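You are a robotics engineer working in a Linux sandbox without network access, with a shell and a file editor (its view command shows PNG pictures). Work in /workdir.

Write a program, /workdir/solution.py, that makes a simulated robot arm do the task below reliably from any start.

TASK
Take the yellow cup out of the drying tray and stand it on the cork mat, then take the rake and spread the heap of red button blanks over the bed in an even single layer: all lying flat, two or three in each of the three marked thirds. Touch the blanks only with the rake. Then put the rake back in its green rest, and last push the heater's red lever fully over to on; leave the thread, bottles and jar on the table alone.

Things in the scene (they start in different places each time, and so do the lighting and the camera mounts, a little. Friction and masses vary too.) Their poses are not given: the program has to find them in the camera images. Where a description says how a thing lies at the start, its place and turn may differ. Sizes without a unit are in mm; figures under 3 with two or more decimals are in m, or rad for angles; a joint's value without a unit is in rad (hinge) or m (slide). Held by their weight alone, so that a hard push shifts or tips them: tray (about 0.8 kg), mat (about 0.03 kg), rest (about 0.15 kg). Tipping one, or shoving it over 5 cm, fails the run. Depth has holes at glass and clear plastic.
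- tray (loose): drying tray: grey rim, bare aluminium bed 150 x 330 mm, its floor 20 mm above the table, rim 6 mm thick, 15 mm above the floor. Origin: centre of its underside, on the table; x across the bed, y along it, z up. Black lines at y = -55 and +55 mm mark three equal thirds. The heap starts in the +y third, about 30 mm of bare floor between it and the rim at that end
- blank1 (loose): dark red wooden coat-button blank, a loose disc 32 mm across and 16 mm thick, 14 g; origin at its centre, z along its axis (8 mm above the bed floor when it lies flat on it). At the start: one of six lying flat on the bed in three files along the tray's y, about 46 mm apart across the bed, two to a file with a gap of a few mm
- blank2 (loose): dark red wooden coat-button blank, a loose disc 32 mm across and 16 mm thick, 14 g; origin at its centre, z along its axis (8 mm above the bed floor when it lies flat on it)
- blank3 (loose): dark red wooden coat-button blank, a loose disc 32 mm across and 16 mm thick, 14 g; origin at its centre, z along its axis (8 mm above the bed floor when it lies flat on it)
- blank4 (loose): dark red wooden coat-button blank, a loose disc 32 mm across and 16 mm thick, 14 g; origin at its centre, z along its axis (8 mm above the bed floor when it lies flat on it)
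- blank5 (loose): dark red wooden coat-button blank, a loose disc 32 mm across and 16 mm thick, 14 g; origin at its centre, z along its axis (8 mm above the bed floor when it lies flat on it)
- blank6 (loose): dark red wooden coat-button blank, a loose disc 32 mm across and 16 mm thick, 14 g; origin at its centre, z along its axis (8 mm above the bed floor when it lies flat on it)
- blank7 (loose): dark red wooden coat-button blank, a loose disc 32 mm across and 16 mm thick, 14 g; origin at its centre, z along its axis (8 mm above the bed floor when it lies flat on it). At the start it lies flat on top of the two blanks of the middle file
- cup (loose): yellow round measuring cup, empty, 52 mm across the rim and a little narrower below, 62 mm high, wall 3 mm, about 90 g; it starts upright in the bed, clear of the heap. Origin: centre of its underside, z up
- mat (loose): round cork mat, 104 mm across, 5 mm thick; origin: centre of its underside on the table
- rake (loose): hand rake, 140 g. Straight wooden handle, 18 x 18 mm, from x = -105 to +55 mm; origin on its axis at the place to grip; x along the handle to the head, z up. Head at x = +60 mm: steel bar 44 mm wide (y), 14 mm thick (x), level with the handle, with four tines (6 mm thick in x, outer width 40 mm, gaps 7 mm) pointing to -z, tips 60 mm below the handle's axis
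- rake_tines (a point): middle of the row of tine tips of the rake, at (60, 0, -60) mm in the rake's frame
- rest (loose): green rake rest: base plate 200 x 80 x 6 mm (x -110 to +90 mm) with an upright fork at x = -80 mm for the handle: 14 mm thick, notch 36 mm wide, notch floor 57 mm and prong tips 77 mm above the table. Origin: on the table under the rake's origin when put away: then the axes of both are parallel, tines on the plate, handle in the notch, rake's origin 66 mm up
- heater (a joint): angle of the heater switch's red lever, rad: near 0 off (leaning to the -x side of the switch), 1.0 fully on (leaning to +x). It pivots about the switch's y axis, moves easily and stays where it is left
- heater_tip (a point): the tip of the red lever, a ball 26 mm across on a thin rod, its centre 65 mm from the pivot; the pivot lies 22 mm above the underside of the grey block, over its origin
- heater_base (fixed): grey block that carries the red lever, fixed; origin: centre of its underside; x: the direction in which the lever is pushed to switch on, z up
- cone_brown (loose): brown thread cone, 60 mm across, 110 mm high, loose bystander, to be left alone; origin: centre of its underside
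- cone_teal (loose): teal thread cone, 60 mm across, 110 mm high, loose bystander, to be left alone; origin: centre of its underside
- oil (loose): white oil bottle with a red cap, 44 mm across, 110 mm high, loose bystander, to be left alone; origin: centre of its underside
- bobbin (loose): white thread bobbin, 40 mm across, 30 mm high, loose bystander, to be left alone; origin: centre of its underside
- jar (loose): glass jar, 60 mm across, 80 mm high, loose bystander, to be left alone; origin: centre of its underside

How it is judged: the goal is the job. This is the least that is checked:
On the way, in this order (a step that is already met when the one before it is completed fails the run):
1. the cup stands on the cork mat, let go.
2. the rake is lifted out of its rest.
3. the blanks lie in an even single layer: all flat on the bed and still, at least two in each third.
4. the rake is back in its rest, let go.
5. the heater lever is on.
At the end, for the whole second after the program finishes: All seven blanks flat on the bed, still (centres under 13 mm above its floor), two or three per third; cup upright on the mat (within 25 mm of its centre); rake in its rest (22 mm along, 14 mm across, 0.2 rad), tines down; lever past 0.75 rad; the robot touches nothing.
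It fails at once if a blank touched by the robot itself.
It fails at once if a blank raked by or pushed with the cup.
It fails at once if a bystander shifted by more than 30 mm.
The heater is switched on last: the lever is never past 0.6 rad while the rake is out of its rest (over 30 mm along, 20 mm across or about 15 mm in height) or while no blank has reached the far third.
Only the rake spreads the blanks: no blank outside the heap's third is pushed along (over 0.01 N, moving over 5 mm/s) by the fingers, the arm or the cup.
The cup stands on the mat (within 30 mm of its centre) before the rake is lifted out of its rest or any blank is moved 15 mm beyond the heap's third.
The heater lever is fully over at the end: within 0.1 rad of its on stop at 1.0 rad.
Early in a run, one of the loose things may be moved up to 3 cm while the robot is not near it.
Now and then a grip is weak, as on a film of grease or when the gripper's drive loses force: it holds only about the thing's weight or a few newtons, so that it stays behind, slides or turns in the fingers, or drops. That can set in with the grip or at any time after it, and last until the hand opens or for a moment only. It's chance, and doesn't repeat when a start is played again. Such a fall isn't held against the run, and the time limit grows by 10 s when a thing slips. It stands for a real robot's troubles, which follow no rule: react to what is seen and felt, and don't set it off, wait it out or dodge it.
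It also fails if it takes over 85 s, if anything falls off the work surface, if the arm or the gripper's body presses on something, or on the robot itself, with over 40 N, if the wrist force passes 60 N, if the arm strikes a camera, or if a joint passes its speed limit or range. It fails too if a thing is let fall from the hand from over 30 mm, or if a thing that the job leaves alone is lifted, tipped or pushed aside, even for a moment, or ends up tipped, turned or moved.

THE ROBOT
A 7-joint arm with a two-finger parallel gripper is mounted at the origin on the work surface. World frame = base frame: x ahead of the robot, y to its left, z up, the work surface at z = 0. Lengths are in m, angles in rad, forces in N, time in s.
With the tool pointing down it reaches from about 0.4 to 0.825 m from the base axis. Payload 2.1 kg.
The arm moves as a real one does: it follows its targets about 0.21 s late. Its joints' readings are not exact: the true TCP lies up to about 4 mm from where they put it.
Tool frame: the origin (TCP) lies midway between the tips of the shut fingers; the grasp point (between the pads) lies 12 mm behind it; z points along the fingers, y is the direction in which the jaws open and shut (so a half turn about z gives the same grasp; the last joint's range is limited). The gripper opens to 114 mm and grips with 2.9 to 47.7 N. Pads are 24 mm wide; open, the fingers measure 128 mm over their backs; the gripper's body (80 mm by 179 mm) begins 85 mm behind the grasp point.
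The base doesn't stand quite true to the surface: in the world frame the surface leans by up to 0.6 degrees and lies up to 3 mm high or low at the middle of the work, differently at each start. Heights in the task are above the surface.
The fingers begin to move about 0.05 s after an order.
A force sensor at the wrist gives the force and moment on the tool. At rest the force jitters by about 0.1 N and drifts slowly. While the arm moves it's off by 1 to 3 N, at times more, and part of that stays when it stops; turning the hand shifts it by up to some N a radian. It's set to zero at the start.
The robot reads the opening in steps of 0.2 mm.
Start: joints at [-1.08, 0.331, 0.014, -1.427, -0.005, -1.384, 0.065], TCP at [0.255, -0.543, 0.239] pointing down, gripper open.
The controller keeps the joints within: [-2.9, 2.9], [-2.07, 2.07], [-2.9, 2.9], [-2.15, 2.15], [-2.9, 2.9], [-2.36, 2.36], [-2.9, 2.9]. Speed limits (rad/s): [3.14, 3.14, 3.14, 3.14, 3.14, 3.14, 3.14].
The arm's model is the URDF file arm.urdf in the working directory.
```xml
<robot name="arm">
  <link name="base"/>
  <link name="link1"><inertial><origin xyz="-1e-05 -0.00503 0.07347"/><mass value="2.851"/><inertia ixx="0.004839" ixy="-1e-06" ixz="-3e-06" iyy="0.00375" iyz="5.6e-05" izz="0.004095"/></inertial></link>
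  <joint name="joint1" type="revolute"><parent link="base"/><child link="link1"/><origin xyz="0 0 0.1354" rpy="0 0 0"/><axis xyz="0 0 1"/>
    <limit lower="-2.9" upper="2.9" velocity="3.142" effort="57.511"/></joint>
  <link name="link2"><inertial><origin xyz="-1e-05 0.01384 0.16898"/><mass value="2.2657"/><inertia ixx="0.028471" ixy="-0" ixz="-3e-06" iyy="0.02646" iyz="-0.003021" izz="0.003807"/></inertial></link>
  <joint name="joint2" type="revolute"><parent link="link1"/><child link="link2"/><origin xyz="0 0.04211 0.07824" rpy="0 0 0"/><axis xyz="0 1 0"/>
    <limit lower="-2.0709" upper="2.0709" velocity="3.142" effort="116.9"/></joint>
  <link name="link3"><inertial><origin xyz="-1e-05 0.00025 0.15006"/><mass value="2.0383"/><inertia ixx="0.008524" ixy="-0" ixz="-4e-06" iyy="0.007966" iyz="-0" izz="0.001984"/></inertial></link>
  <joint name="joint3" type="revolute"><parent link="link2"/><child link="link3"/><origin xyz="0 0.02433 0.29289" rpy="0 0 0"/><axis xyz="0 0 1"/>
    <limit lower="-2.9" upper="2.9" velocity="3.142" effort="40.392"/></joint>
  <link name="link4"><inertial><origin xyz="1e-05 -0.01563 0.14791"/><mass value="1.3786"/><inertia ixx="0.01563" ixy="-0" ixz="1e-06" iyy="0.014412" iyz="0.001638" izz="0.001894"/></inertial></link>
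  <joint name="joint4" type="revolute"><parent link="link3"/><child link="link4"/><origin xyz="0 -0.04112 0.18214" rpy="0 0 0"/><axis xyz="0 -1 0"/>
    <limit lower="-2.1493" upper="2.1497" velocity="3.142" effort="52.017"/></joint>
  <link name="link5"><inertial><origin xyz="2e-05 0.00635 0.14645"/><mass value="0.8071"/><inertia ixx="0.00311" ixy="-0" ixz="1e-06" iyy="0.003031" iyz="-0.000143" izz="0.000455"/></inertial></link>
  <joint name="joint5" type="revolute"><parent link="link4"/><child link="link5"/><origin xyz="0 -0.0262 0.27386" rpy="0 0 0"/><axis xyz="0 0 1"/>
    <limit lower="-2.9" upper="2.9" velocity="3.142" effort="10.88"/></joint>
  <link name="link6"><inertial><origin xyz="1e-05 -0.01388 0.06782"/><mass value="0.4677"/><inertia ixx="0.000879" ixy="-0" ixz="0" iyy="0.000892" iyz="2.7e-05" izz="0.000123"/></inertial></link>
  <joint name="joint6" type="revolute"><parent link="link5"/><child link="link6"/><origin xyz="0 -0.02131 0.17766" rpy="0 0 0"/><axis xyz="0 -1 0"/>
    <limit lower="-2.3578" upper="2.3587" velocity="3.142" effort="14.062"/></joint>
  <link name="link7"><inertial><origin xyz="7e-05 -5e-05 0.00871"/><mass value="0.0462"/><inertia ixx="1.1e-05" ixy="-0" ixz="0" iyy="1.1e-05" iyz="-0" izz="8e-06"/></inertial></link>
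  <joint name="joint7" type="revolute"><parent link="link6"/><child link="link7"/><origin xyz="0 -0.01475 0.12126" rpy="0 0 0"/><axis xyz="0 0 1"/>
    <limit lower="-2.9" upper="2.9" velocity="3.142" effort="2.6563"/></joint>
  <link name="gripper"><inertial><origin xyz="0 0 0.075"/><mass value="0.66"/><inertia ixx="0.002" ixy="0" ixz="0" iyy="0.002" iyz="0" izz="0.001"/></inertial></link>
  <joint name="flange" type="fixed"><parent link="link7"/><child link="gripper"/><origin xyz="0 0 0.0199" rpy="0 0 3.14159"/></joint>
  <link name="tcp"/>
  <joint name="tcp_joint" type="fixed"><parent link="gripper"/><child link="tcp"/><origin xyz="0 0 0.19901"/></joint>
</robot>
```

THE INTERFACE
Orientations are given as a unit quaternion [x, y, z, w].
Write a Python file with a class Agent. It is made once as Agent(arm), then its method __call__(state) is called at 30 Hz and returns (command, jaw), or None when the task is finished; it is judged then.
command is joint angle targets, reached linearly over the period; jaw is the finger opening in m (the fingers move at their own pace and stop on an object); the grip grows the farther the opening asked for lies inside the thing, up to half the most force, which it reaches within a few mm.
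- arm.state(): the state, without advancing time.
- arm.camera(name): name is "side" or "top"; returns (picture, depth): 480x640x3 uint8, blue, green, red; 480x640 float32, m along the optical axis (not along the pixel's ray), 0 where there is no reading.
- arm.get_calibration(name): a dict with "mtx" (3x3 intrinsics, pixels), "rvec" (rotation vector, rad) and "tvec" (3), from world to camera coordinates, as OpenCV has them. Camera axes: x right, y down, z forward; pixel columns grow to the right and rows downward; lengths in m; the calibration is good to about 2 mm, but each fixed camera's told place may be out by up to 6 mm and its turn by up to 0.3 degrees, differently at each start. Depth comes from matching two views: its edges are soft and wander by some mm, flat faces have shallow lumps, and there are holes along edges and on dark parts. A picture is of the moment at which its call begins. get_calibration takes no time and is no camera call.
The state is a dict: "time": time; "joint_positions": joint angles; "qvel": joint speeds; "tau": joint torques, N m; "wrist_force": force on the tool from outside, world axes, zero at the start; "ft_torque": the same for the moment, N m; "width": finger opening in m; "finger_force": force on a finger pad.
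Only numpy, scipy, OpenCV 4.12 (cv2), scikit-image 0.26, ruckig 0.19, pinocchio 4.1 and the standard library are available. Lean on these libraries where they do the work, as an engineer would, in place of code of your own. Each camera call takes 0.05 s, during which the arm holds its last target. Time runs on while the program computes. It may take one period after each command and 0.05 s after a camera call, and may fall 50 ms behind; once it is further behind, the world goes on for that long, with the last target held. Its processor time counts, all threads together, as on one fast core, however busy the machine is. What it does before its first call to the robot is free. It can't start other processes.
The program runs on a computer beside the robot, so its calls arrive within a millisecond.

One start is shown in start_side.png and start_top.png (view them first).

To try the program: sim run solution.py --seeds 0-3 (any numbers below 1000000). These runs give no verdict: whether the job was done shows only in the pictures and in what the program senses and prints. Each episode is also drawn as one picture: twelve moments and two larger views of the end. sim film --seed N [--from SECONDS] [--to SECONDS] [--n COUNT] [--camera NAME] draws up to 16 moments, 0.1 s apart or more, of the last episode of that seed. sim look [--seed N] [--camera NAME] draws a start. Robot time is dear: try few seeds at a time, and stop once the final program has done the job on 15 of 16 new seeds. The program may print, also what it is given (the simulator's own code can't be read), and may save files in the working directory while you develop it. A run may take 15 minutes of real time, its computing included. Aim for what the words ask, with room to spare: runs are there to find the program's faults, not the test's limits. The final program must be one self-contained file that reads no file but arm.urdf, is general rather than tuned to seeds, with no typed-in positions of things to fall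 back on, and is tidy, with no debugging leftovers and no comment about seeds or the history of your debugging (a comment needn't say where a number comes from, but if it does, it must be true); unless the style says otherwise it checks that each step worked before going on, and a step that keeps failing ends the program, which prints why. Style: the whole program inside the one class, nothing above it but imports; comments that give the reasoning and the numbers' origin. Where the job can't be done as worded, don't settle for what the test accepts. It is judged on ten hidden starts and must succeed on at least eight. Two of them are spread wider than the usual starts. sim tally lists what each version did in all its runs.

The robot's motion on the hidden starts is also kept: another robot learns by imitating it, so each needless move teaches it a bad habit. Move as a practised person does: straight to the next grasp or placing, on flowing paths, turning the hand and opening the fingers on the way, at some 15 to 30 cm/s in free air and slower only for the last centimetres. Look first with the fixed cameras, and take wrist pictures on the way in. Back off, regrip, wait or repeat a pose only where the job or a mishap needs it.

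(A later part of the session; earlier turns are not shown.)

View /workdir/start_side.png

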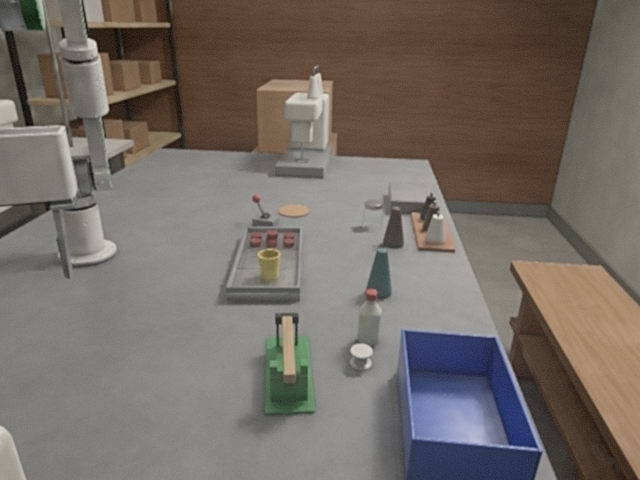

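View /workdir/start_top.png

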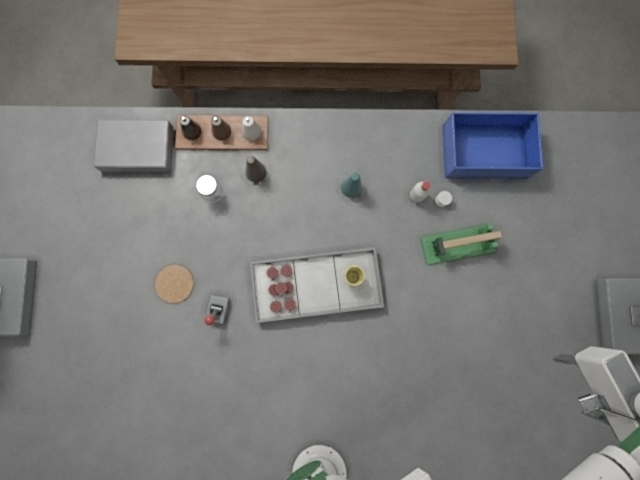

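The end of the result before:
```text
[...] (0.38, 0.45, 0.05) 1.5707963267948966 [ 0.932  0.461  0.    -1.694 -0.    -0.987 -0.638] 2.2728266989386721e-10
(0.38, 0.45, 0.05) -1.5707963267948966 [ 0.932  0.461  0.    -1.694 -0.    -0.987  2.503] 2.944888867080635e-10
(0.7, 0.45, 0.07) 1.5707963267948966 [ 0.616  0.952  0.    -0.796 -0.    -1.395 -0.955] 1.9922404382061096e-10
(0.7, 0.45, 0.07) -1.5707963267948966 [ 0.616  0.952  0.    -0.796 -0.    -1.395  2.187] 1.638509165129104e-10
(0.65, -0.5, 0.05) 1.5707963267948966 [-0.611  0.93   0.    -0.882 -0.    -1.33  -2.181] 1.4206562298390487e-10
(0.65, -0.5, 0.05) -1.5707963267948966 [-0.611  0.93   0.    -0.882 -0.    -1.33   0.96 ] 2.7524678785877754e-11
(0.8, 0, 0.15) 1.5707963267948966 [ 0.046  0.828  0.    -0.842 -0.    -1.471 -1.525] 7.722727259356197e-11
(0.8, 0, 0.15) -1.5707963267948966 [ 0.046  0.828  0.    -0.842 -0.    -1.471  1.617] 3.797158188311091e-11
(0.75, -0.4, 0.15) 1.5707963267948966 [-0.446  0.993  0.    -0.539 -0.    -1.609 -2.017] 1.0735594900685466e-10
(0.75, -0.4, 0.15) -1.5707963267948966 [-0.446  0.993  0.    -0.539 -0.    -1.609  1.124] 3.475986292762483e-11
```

```bash
cd /workdir; cat > dev/mj.py <<'E'
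"""Home-made bench model of bed + blanks + tines (guessed contact parameters)."""
import mujoco, numpy as np
def make(rng, jit=.003):
    mf,mb,mt=rng.uniform(.25,.7),rng.uniform(.3,.8),rng.uniform(.3,.8)
    P=[]
    for x in (-.046,0,.046):
        y=.119+rng.uniform(-.002,.002); g=rng.uniform(.002,.006)
        P+=[(x+rng.uniform(-jit,jit),y,.008),(x+rng.uniform(-jit,jit),y-.032-g,.008)]
    P+=[((P[2][0]+P[3][0])/2+rng.uniform(-.002,.002),(P[2][1]+P[3][1])/2+rng.uniform(-.003,.003),.0242)]
    b=''.join(f'<body pos="{x} {y} {z}"><freejoint/><geom type="cylinder" size=".016 .008" mass=".014" friction="{mb} .005 .0001"/></body>' for x,y,z in P)
    t=''.join(f'<geom type="box" size=".002375 .003 .03" pos="{x} 0 .03" priority="1" friction="{mt}" mass=".5"/>' for x in(-.017625,-.005875,.005875,.017625))
    rim=''.join(f'<geom type="box" size="{s}" pos="{p}" priority="1" friction="{mf}"/>' for s,p in(('.003 .171 .0075','.078 0 .0075'),('.003 .171 .0075','-.078 0 .0075'),('.081 .003 .0075','0 .168 .0075'),('.081 .003 .0075','0 -.168 .0075')))
    xml=f'''<mujoco><option timestep=".002" cone="elliptic" impratio="{rng.choice([3,10])}" integrator="implicitfast"/><default><geom solref=".006 1" solimp=".95 .99 .001"/></default><worldbody>
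    <geom type="box" size=".081 .171 .01" pos="0 0 -.01" priority="1" friction="{mf}"/>{rim}{b}
    <body pos="0 0 0" gravcomp="1"><joint name="x" type="slide" axis="1 0 0"/><joint name="y" type="slide" axis="0 1 0"/><joint name="z" type="slide" axis="0 0 1"/><joint name="a" type="hinge" axis="0 0 1" armature=".01"/>{t}</body></worldbody>
    <actuator><position joint="x" kp="5000" kv="200"/><position joint="y" kp="5000" kv="200"/><position joint="z" kp="5000" kv="200"/><position joint="a" kp="50" kv="2"/></actuator></mujoco>'''
    m=mujoco.MjModel.from_xml_string(xml); d=mujoco.MjData(m); d.qpos[51]=d.ctrl[2]=.08
    mujoco.mj_step(m,d,100)
    return m,d,(mf,mb,mt)
def go(m,d,p,v):
    a=d.ctrl.copy();p=np.array(list(p)+[a[3]]*(4-len(p)));T=max(np.linalg.norm((p-a)[:3])/v,.02);n=int(T/.002)
    for i in range(n):
        d.ctrl[:]=a+(p-a)*(i+1)/n; mujoco.mj_step(m,d)
def st(d):
    q=d.qpos[:49].reshape(7,7); return q[:,:3].copy(), abs(1-2*(q[:,4]**2+q[:,5]**2))
def wait(m,d,t=.6): mujoco.mj_step(m,d,int(t/.002))
E
cat > dev/mj1.py <<'E'
from mj import *
from multiprocessing import Pool
np.set_printoptions(precision=0,suppress=True,linewidth=200)
def knock(a):
    seed,h,v=a
    m,d,mu=make(np.random.default_rng(seed)); p,_=st(d); x=p[6,0]
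    go(m,d,(x,.15,.08),.5);go(m,d,(x,.15,h),.3);go(m,d,(x,p[3,1]-.05,h),v);go(m,d,(x,p[3,1]-.05,.08),.1);wait(m,d,1)
    q,u=st(d); return q[6,2]<.01, q[6,2]>.015 and u[6]<.2, q[6,1]-p[3,1], q[3,1]-p[3,1],q[6,0]-x
def chain(a):
    seed,k,L=a
    m,d,mu=make(np.random.default_rng(seed)); p,_=st(d); x=p[k,0]
    go(m,d,(x,.15,.08),.5);go(m,d,(x,.15,.005),.3);go(m,d,(x,L+.019,.005),.12);wait(m,d)
    q,u=st(d); return np.r_[(p[k+1,0]-x),q[k,0]-x,q[k,1],q[k+1,0]-x,q[k+1,1],q[6,2]]*1000
with Pool(4) as P:
  for h in (.018,.022,.026):
    for v in (.04,.1,.2,.3):
        r=np.array(P.map(knock,[(s,h,v) for s in range(40)]))
        print(h,v,'flat',r[:,0].sum(),'rim',r[:,1].sum(),np.percentile(r[:,2],[5,50,95])*1000,np.percentile(r[:,3],[5,50,95])*1000,np.percentile(r[:,4],[5,50,95])*1000)
  for k,L in ((4,-.075),(4,.02),(2,-.075)):
    print(k,L);r=np.array(P.map(chain,[(s,k,L) for s in range(16)]));print(r[np.argsort(r[:,0])].T)
E
cd dev; time python3 mj1.py
```

```text
0.018 0.04 flat 19.0 rim 17.0 [-69. -61. -54.] [-62.  -1.  -0.] [-8. -0.  3.]
0.018 0.1 flat 33.0 rim 5.0 [-75. -57. -41.] [-50.  -1.  -0.] [-3. -0.  2.]
0.018 0.2 flat 39.0 rim 0.0 [-63. -51. -45.] [-17.  -1.  -0.] [-1. -0.  1.]
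0.018 0.3 flat 38.0 rim 1.0 [-81. -63. -50.] [-17.  -1.  -0.] [-2. -0.  1.]
0.022 0.04 flat 25.0 rim 11.0 [-69. -63. -58.] [-62.  -0.  -0.] [-5. -0.  4.]
0.022 0.1 flat 32.0 rim 5.0 [-78. -68. -47.] [-34.  -1.  -0.] [-7. -0.  6.]
0.022 0.2 flat 37.0 rim 1.0 [-82. -50. -45.] [-23.  -1.  -0.] [-2. -0.  1.]
0.022 0.3 flat 39.0 rim 0.0 [-77. -63. -50.] [-14.  -1.  -0.] [-2.  0.  5.]
0.026 0.04 flat 30.0 rim 7.0 [-68. -59. -53.] [-67.  -0.  -0.] [-3. -0.  4.]
0.026 0.1 flat 30.0 rim 5.0 [-75. -63. -59.] [-57.  -1.  -0.] [-23.  -0.  17.]
0.026 0.2 flat 35.0 rim 2.0 [-73. -59. -45.] [-13.  -1.  -0.] [-2.  0.  1.]
0.026 0.3 flat 39.0 rim 0.0 [-76. -64. -45.] [-8. -1. -0.] [-2. -0.  1.]
4 -0.075
[[  -6.   -3.   -2.   -1.   -1.   -1.   -0.    0.    0.    1.    1.    1.    1.    2.    4.    4.]
 [   0.    0.   -0.    0.    1.    0.    0.    0.   -1.   -7.  -20.  -14.  -24.  -21.  -18.  -18.]
 [ -75.  -75.  -75.  -75.  -75.  -75.  -75.  -75.  -75.  -75.  -75.  -75.  -75.  -75.  -75.  -75.]
 [ -36.  -36.  -36.  -35.  -31.  -21.  -27.  -10.   11.   12.   11.   14.   11.   12.   14.   14.]
 [   2.  -35.  -50.  -65.  -75.  -98.  -91. -105. -104. -101.  -84.  -89.  -75.  -75.  -75.  -75.]
 [  24.   24.   24.   24.   24.   24.   24.   24.   24.   24.   24.   24.   24.   24.   24.   24.]]
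4 0.02
[[ -6.  -3.  -2.  -1.  -1.  -1.  -0.   0.   0.   1.   1.   1.   1.   2.   4.   4.]
 [  1.   0.   0.   0.   0.   0.   0.  -0.  -0.  -0.  -0.   0.  -0.  -4.  -5.  -8.]
 [ 20.  20.  20.  20.  20.  20.  20.  20.  20.  20.  20.  20.  20.  20.  20.  20.]
 [-30. -19. -10.  -9.  -8.  -5.  -4.   4.   3.   5.   8.   9.  10.  13.  15.  16.]
 [ 12.  -5. -10. -10. -11. -11. -11. -11. -11. -11. -10. -10. -10.  -7.  -5.  -1.]
 [ 24.  24.  24.  24.  24.  24.  24.  24.  24.  24.  24.  24.  24.  24.  24.  24.]]
2 -0.075
[[  -5.   -4.   -2.   -2.   -1.   -1.   -1.   -1.   -1.   -1.   -0.    0.    1.    2.    2.    4.]
 [  -0.   -0.    0.    0.    0.    0.    0.    0.    0.   -0.    0.   -0.   -0.    0.    0.    0.]
 [ -75.  -75.  -75.  -75.  -75.  -75.  -75.  -75.  -75.  -75.  -75.  -75.  -75.  -75.  -75.  -75.]
 [ -36.  -36.  -36.  -24.  -32.  -22.  -32.  -19.  -32.   -5.  -14.   31.   33.   34.   36.   36.]
 [ -36.  -11.  -60.  -95.  -73.  -97.  -80. -100.  -70. -106. -103.  -81.  -68.  -67.  -45.  -19.]
 [  16.   24.   24.   24.   24.   24.   24.   24.   24.   24.   24.   24.   24.   24.   16.   16.]]

real	0m22.917s
user	1m18.247s
sys	0m0.197s
```

```bash
cd /workdir; cat > solution.py <<'E'
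from types import SimpleNamespace

import cv2
import numpy as np
import pinocchio as pin
from scipy.ndimage import gaussian_filter1d
from scipy.optimize import least_squares


class Agent:
    PERIOD = 1 / 30
    LAG = 0.21
    FAST = 0.28
    ACCEL = 1.0
    TURN_RADIUS = 0.2
    FLOOR = 0.020
    BED = np.array([0.075, 0.165])
    BLANK = 0.016

    class Failure(Exception):
        """A step that cannot be completed; the text says why."""

    def __init__(self, arm):
        self.arm = arm
        self.model = pin.buildModelFromUrdf("arm.urdf")
        self.data = self.model.createData()
        self.tcp = self.model.getFrameId("tcp")
        self.cameras = {name: self.make_camera(name) for name in ("top", "side")}
        self.velocity = np.zeros(5)
        self.steps = self.job()

    def __call__(self, state):
        self.state = state
        try:
            next(self.steps)
        except StopIteration:
            return None
        except self.Failure as why:
            print(f"Stopped at {state['time']:.1f} s: {why}")
            return None
        return self.q.copy(), self.jaw

    # ------------------------------------------------------------------ geometry

    @staticmethod
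    def turn(angle):
        c, s = np.cos(angle), np.sin(angle)
        return np.array([[c, -s], [s, c]])

    @staticmethod
    def unit(angle):
        return np.array([np.cos(angle), np.sin(angle)])

    @staticmethod
    def nearest(angle, to, period=np.pi):
        return to + (angle - to + period / 2) % period - period / 2

    def to_world(self, frame, points):
        return np.asarray(points) @ self.turn(frame[2]).T + frame[:2]

    def to_local(self, frame, points):
        return (np.asarray(points) - frame[:2]) @ self.turn(frame[2])

    # ------------------------------------------------------------------ vision

    def make_camera(self, name):
        cal = self.arm.get_calibration(name)
        mtx = np.asarray(cal["mtx"], float)
        rot = cv2.Rodrigues(np.asarray(cal["rvec"], float))[0]
        centre = -rot.T @ np.ravel(cal["tvec"])
        v, u = np.mgrid[:480, :640]
        to_ray = rot.T @ np.linalg.inv(mtx)
        rays = (np.dstack([u, v, np.ones_like(u)]) @ to_ray.T).astype(np.float32)
        return SimpleNamespace(centre=centre, to_ray=to_ray, to_pixel=mtx @ rot, rays=rays, plane=None)

    def fit_table(self, cam, picture, depth):
        points = (cam.centre + cam.rays[::4, ::4] * depth[::4, ::4, None]).reshape(-1, 3)
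        reach = np.hypot(points[:, 0], points[:, 1])
        near = (points[:, 0] > 0.25) & (reach < 0.85) & (abs(points[:, 2]) < 0.02)
        points, colours = points[near], picture[::4, ::4].reshape(-1, 3)[near]
        terms = np.c_[points[:, :2], np.ones(len(points))]
        keep = np.ones(len(points), bool)
        for _ in range(4):
            cam.plane = np.linalg.lstsq(terms[keep], points[keep, 2], rcond=None)[0]
            keep = abs(points[:, 2] - terms @ cam.plane) < 0.006
        cam.gain = 128 / np.median(colours[keep], axis=0)
        normal = np.r_[-cam.plane[:2], 1]
        cam.above = cam.centre @ normal - cam.plane[2]
        cam.fall = (cam.rays @ normal).astype(np.float32)

    def look(self, name="top"):
        cam = self.cameras[name]
        hand = self.hand(self.arm.state())
        picture, depth = self.arm.camera(name)
        if cam.plane is None:
            self.fit_table(cam, picture, depth)
        picture = cv2.transform(picture, np.diag(cam.gain))
        hue, sat, value = cv2.split(cv2.cvtColor(picture, cv2.COLOR_BGR2HSV))
        height = np.where(depth > 0, np.float32(cam.above) + cam.fall * depth, np.float32(np.nan))
        return SimpleNamespace(cam=cam, hand=hand, picture=picture, hue=hue, sat=sat, value=value,
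                               depth=depth, height=height)

    @staticmethod
    def coloured(view, low, high, sat=45):
        hue = (view.hue >= low) & (view.hue <= high) if low < high else (view.hue >= low) | (view.hue <= high)
        return hue & (view.sat > sat)

    @staticmethod
    def unproject(cam, pixels, height):
        rays = np.c_[np.atleast_2d(pixels), np.ones(len(np.atleast_2d(pixels)))] @ cam.to_ray.T
        reach = (height - cam.above) / (rays @ np.r_[-cam.plane[:2], 1])
        return cam.centre[:2] + rays[:, :2] * reach[:, None]

    @staticmethod
    def project(cam, points):
        points = np.array(points, float, ndmin=2)
        points[:, 2] += points[:, :2] @ cam.plane[:2] + cam.plane[2]
        pixels = (points - cam.centre) @ cam.to_pixel.T
        return pixels[:, :2] / pixels[:, 2:]

    def blobs(self, view, mask, least):
        found = []
        for contour in cv2.findContours(mask.astype(np.uint8), cv2.RETR_EXTERNAL, cv2.CHAIN_APPROX_NONE)[0]:
            if len(contour) < 12 or cv2.contourArea(contour) < least:
                continue
            u, v, w, h = cv2.boundingRect(contour)
            inside = cv2.drawContours(np.zeros((h, w), np.uint8), [contour], 0, 1, -1, offset=(-u, -v))
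            rows, cols = np.nonzero(inside)
            rows, cols = rows + v, cols + u
            heights = view.height[rows, cols]
            heights = heights[np.isfinite(heights)]
            if len(heights) < 5:
                continue
            low, height, top = np.percentile(heights, [10, 50, 90])
            outline = contour[:, 0].astype(float)
            middle = np.array([cols.mean(), rows.mean()])
            _, sides, _ = cv2.minAreaRect(self.unproject(view.cam, outline, height).astype(np.float32))
            xy = self.unproject(view.cam, middle, height)[0]
            if low > -0.02 and np.linalg.norm(xy) < 0.95:
                found.append(SimpleNamespace(outline=outline, middle=middle, rows=rows, cols=cols, xy=xy, top=top,
                                             height=height, length=max(sides), width=min(sides)))
        return found

    def fit_box(self, points, size, guess=None):
        if guess is None:
            centre, sides, degrees = cv2.minAreaRect(points.astype(np.float32))
            crossed = (sides[0] > sides[1]) != (size[0] > size[1])
            guess = np.r_[centre, np.radians(degrees) + crossed * np.pi / 2]

        def misfit(p):
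            return (abs(self.to_local(p[:3], points)) - np.divide(size, 2)).max(axis=1) - p[3]

        fit = least_squares(misfit, np.r_[guess, 0], loss="cauchy", f_scale=0.002, x_scale=[1, 1, 10, 1], max_nfev=15)
        return fit.x[:3], np.mean(abs(fit.fun) < 0.004)

    def find_cup(self, view):
        for blob in self.blobs(view, self.coloured(view, 16, 34, 60), 100):
            if blob.width > 0.04 and blob.length < 0.095 and 0.03 < blob.top < 0.1 \
                    and np.percentile(view.sat[blob.rows, blob.cols], 75) > 95:
                return blob
        return None

    def find_mat(self, view):
        for blob in self.blobs(view, self.coloured(view, 7, 18), 500):
            if blob.height < 0.014 and abs(blob.length - 0.104) < 0.012:
                points = self.unproject(view.cam, blob.outline, 0.005)
                guess = cv2.minEnclosingCircle(points.astype(np.float32))[0]
                return least_squares(lambda c: np.linalg.norm(points - c, axis=1) - 0.051, guess,
                                     loss="cauchy", f_scale=0.002).x
        return None

    def find_tray(self, view):
        raised = cv2.morphologyEx((view.height > 0.012).astype(np.uint8), cv2.MORPH_CLOSE, np.ones((3, 3)))
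        raised &= ~(view.height > 0.1)
        raised = cv2.morphologyEx(raised, cv2.MORPH_OPEN, cv2.getStructuringElement(cv2.MORPH_ELLIPSE, (5, 5)))
        red = self.coloured(view, 170, 6)
        trays = [b for b in self.blobs(view, raised, 4000) if b.height < 0.035 and red[b.rows, b.cols].sum() > 200]
        if not trays:
            return None
        blob = trays[0]
        core = np.zeros(raised.shape, np.uint8)
        core[blob.rows, blob.cols] = 1
        core = cv2.morphologyEx(core, cv2.MORPH_OPEN, np.ones((31, 31)))
        if not core.any():
            return None
        points = self.unproject(view.cam, blob.outline, 0.028)
        centre, sides, degrees = cv2.minAreaRect(
            self.unproject(view.cam, cv2.findNonZero(core)[:, 0], 0.028).astype(np.float32))
        guess = np.r_[centre, np.radians(degrees) + (sides[0] > sides[1]) * np.pi / 2]
        tray, share = self.fit_box(points, 2 * self.BED + 0.012, guess)
        if share < 0.5:
            return None
        return tray

    def find_rest(self, view):
        for blob in self.blobs(view, self.coloured(view, 45, 78), 700):
            if blob.height < 0.03 and 0.17 < blob.length < 0.26:
                hull = cv2.convexHull(blob.outline.astype(np.float32))
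                rest, share = self.fit_box(self.unproject(view.cam, blob.outline, 0.006), (0.2, 0.08))
                tall = view.height[blob.rows, blob.cols] > 0.04
                fork = self.unproject(view.cam, np.c_[blob.cols, blob.rows][tall], 0.06)
                if np.median(self.to_local(rest, fork)[:, 0]) > 0:
                    rest[2] += np.pi
                rest[:2] = self.to_world(rest, [0.01, 0])
                return rest
        return None

    def wood(self, view):
        return self.coloured(view, 11, 30, 40) & (view.value > 110)

    def find_rake_in_rest(self, view, rest):
        for blob in self.blobs(view, self.wood(view), 150):
            if blob.height > 0.05 and blob.length > 0.14 and np.linalg.norm(blob.xy - rest[:2]) < 0.07:
                rake, share = self.fit_box(self.unproject(view.cam, blob.outline, 0.070), (0.158, 0.018))
                rake[2] = self.nearest(rake[2], rest[2])
                rake[:2] = self.to_world(rake, [0.026, 0])
                return rake
        return None

    def find_ball(self, view):
        for blob in self.blobs(view, self.coloured(view, 170, 6, 60), 30):
            if 0.06 < blob.top < 0.1 and blob.length < 0.036:
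                ball = self.unproject(view.cam, blob.middle, 0.079)[0]
                u, v = np.round(blob.middle).astype(int)
                around = view.value[max(v - 12, 0):v + 13, max(u - 12, 0):u + 13]
                return ball
        return None

    def find_heater(self, view):
        ball = self.find_ball(view)
        if ball is None:
            return None
        block = cv2.morphologyEx(((view.height > 0.011) | np.isnan(view.height)).astype(np.uint8), cv2.MORPH_OPEN, np.ones((3, 3)))
        for blob in self.blobs(view, block, 200):
            if np.linalg.norm(blob.xy - ball) < 0.06:
                points = self.unproject(view.cam, blob.outline, 0.02)
                box, share = self.fit_box(points, (0.07, 0.05))
                box[2] = self.nearest(box[2], np.arctan2(*(box[:2] - ball)[::-1]), np.pi / 2)
                return box, ball, blob.length, blob.width, blob.height
E
cat > dev/off.py <<'E'
import sys,pickle,time,numpy as np,cv2
sys.path.insert(0,'/workdir')
from solution import Agent
np.set_printoptions(precision=4,suppress=True,linewidth=200)
class Arm:
    def __init__(s,d): s.d=d; s.i=0
    def state(s): return s.d['state']
    def get_calibration(s,n): return s.d[n+'_cal']
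    def camera(s,n): return s.d[n][s.i]
def load(k):
    arm=Arm(pickle.load(open(f'/workdir/dev/data/g{k}.pkl','rb'))); return arm,Agent(arm)
def draw(a,v,im,frame,size,h,c,off=(0,0),S=3):
    P=a.to_world(frame,np.array([[1,1],[1,-1],[-1,-1],[-1,1]])*np.array(size)/2+off)
    cv2.polylines(im,[((a.project(v.cam,np.c_[P,np.full(4,h)])+.5)*S*16-8).astype(np.int32)],True,c,1,cv2.LINE_AA,4)
def circ(a,v,im,xy,r,h,c,S=3):
    t=np.linspace(0,6.28,30);P=xy+r*np.c_[np.cos(t),np.sin(t)]
    cv2.polylines(im,[((a.project(v.cam,np.c_[P,np.full(30,h)])+.5)*S*16-8).astype(np.int32)],True,c,1,cv2.LINE_AA,4)
E
cat > dev/t1.py <<'E'
from off import *
Agent.hand=lambda s,x:None; Agent.job=lambda s:None
T=[]
for k in range(8):
    arm,a=load(k); v=a.look(); t=time.process_time()
    tm=[]
    def tt(x):
        global t
        n=time.process_time(); tm.append(round((n-t)*1000)); t=n; return x
    v=tt(a.look());cup=tt(a.find_cup(v));mat=tt(a.find_mat(v));tray=tt(a.find_tray(v));rest=tt(a.find_rest(v));rake=tt(a.find_rake_in_rest(v,rest));h=tt(a.find_heater(v))
    print(k,tm,cup.xy,cup.top,mat,tray,rest,a.to_local(rest,rake[:2]),rake[2]-rest[2]);print('    ',h,a.to_local(h[0],h[1]))
    im=cv2.resize(v.picture,None,fx=3,fy=3,interpolation=cv2.INTER_CUBIC)
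    draw(a,v,im,tray,(.162,.342),.035,(0,255,255));draw(a,v,im,tray,(.15,.11),.02,(0,255,255));draw(a,v,im,rest,(.2,.08),.006,(0,0,255),(-.01,0));draw(a,v,im,rake,(.158,.018),.075,(255,0,0),(-.026,0))
    draw(a,v,im,h[0],(.07,.05),.022,(0,255,0));circ(a,v,im,h[1],.013,.079,(0,255,0));circ(a,v,im,mat,.052,.005,(255,0,0));circ(a,v,im,a.unproject(v.cam,cup.middle,.06)[0],.026,.082,(255,0,0))
    T.append(im[570:1050,370:1690])
cv2.imwrite('pics/a.png',np.vstack(T[:4]));cv2.imwrite('pics/b.png',np.vstack(T[4:]))
E
OMP_NUM_THREADS=1 python3 dev/t1.py
```

View /workdir/pics/a.png

```text
0 [2, 2, 5, 10, 5, 5, 11] [0.4895 0.0339] 0.05804175138473511 [0.3836 0.3685] [0.4757 0.0701 0.0349] [ 0.5475 -0.4124  1.334 ] [ 0.0027 -0.0008] -0.010876203253845196
     (array([ 0.5806,  0.3983, -0.0373]), array([0.556 , 0.3979]), 0.07221107184886932, 0.06523758172988892, np.float64(0.02645498514175415)) [-0.0246 -0.0013]
1 [2, 2, 6, 7, 4, 6, 11] [0.6326 0.1027] 0.06510100364685059 [0.3876 0.3263] [0.6075 0.1491 0.1792] [ 0.4558 -0.4093  1.7229] [-0.0056  0.0007] 0.011890216339747406
     (array([0.4499, 0.4323, 0.1155]), array([0.4253, 0.4259]), 0.0795329287648201, 0.06423453986644745, np.float64(0.025850534439086914)) [-0.0252 -0.0035]
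2 [2, 1, 4, 6, 4, 5, 10] [ 0.5842 -0.1695] 0.06219325065612793 [0.4903 0.2478] [ 0.5742 -0.1188  2.9795] [ 0.4822 -0.5204  1.4004] [-0.0068 -0.0033] 0.004087571263025724
     (array([0.3939, 0.4621, 0.5113]), array([0.3763, 0.4536]), 0.07520496845245361, 0.07053756713867188, np.float64(0.026046156883239746)) [-0.0195  0.0011]
3 [3, 2, 5, 7, 5, 4, 10] [0.5871 0.0622] 0.06162681579589844 [0.5881 0.4096] [0.612  0.1103 2.9546] [ 0.4959 -0.3052  1.6386] [-0.0059  0.0021] -0.005486972479676888
     (array([0.4375, 0.3206, 0.0866]), array([0.4173, 0.3222]), 0.07255987823009491, 0.0658336877822876, np.float64(0.024470090866088867)) [-0.0199  0.0033]
4 [2, 1, 4, 6, 4, 5, 8] [0.5827 0.0604] 0.06171650886535644 [0.5478 0.4494] [0.583  0.1377 3.0592] [ 0.5629 -0.2889  1.4088] [-0.0073  0.0009] 0.008995038048774218
     (array([ 0.429 ,  0.2303, -0.3684]), array([0.4032, 0.2394]), 0.08721476793289185, 0.05613388121128082, np.float64(0.026005864143371582)) [-0.0274 -0.0007]
5 [2, 2, 5, 8, 4, 4, 9] [ 0.6164 -0.1714] 0.06438899040222168 [0.5734 0.3936] [ 0.5929 -0.0973  2.9711] [ 0.3909 -0.445   1.8445] [ 0.0025 -0.    ] -0.02097415120475765
     (array([ 0.3927,  0.4063, -0.1867]), array([0.3755, 0.4073]), 0.07368651777505875, 0.06437034904956818, np.float64(0.024466633796691895)) [-0.0171 -0.0022]
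6 [2, 2, 4, 6, 4, 3, 11] [ 0.5879 -0.0951] 0.060340726375579835 [0.4789 0.3874] [ 0.5878 -0.0519  3.0895] [ 0.5432 -0.4512  1.416 ] [ 0.0012 -0.0008] 0.011060837242969246
     (array([ 0.571 ,  0.2885, -0.2827]), array([0.5503, 0.2954]), 0.07449343800544739, 0.0641731545329094, np.float64(0.02513819932937622)) [-0.0218  0.0008]
7 [2, 2, 5, 7, 4, 5, 9] [0.5257 0.0291] 0.05881624221801758 [0.5716 0.3797] [0.5594 0.1239 3.035 ] [ 0.5862 -0.3003  1.5973] [-0.0013  0.0013] -0.00038907404352883646
     (array([ 0.3973,  0.2241, -0.1088]), array([0.372 , 0.2248]), 0.08287052065134048, 0.05709671601653099, np.float64(0.026373982429504395)) [-0.0253 -0.002 ]
```

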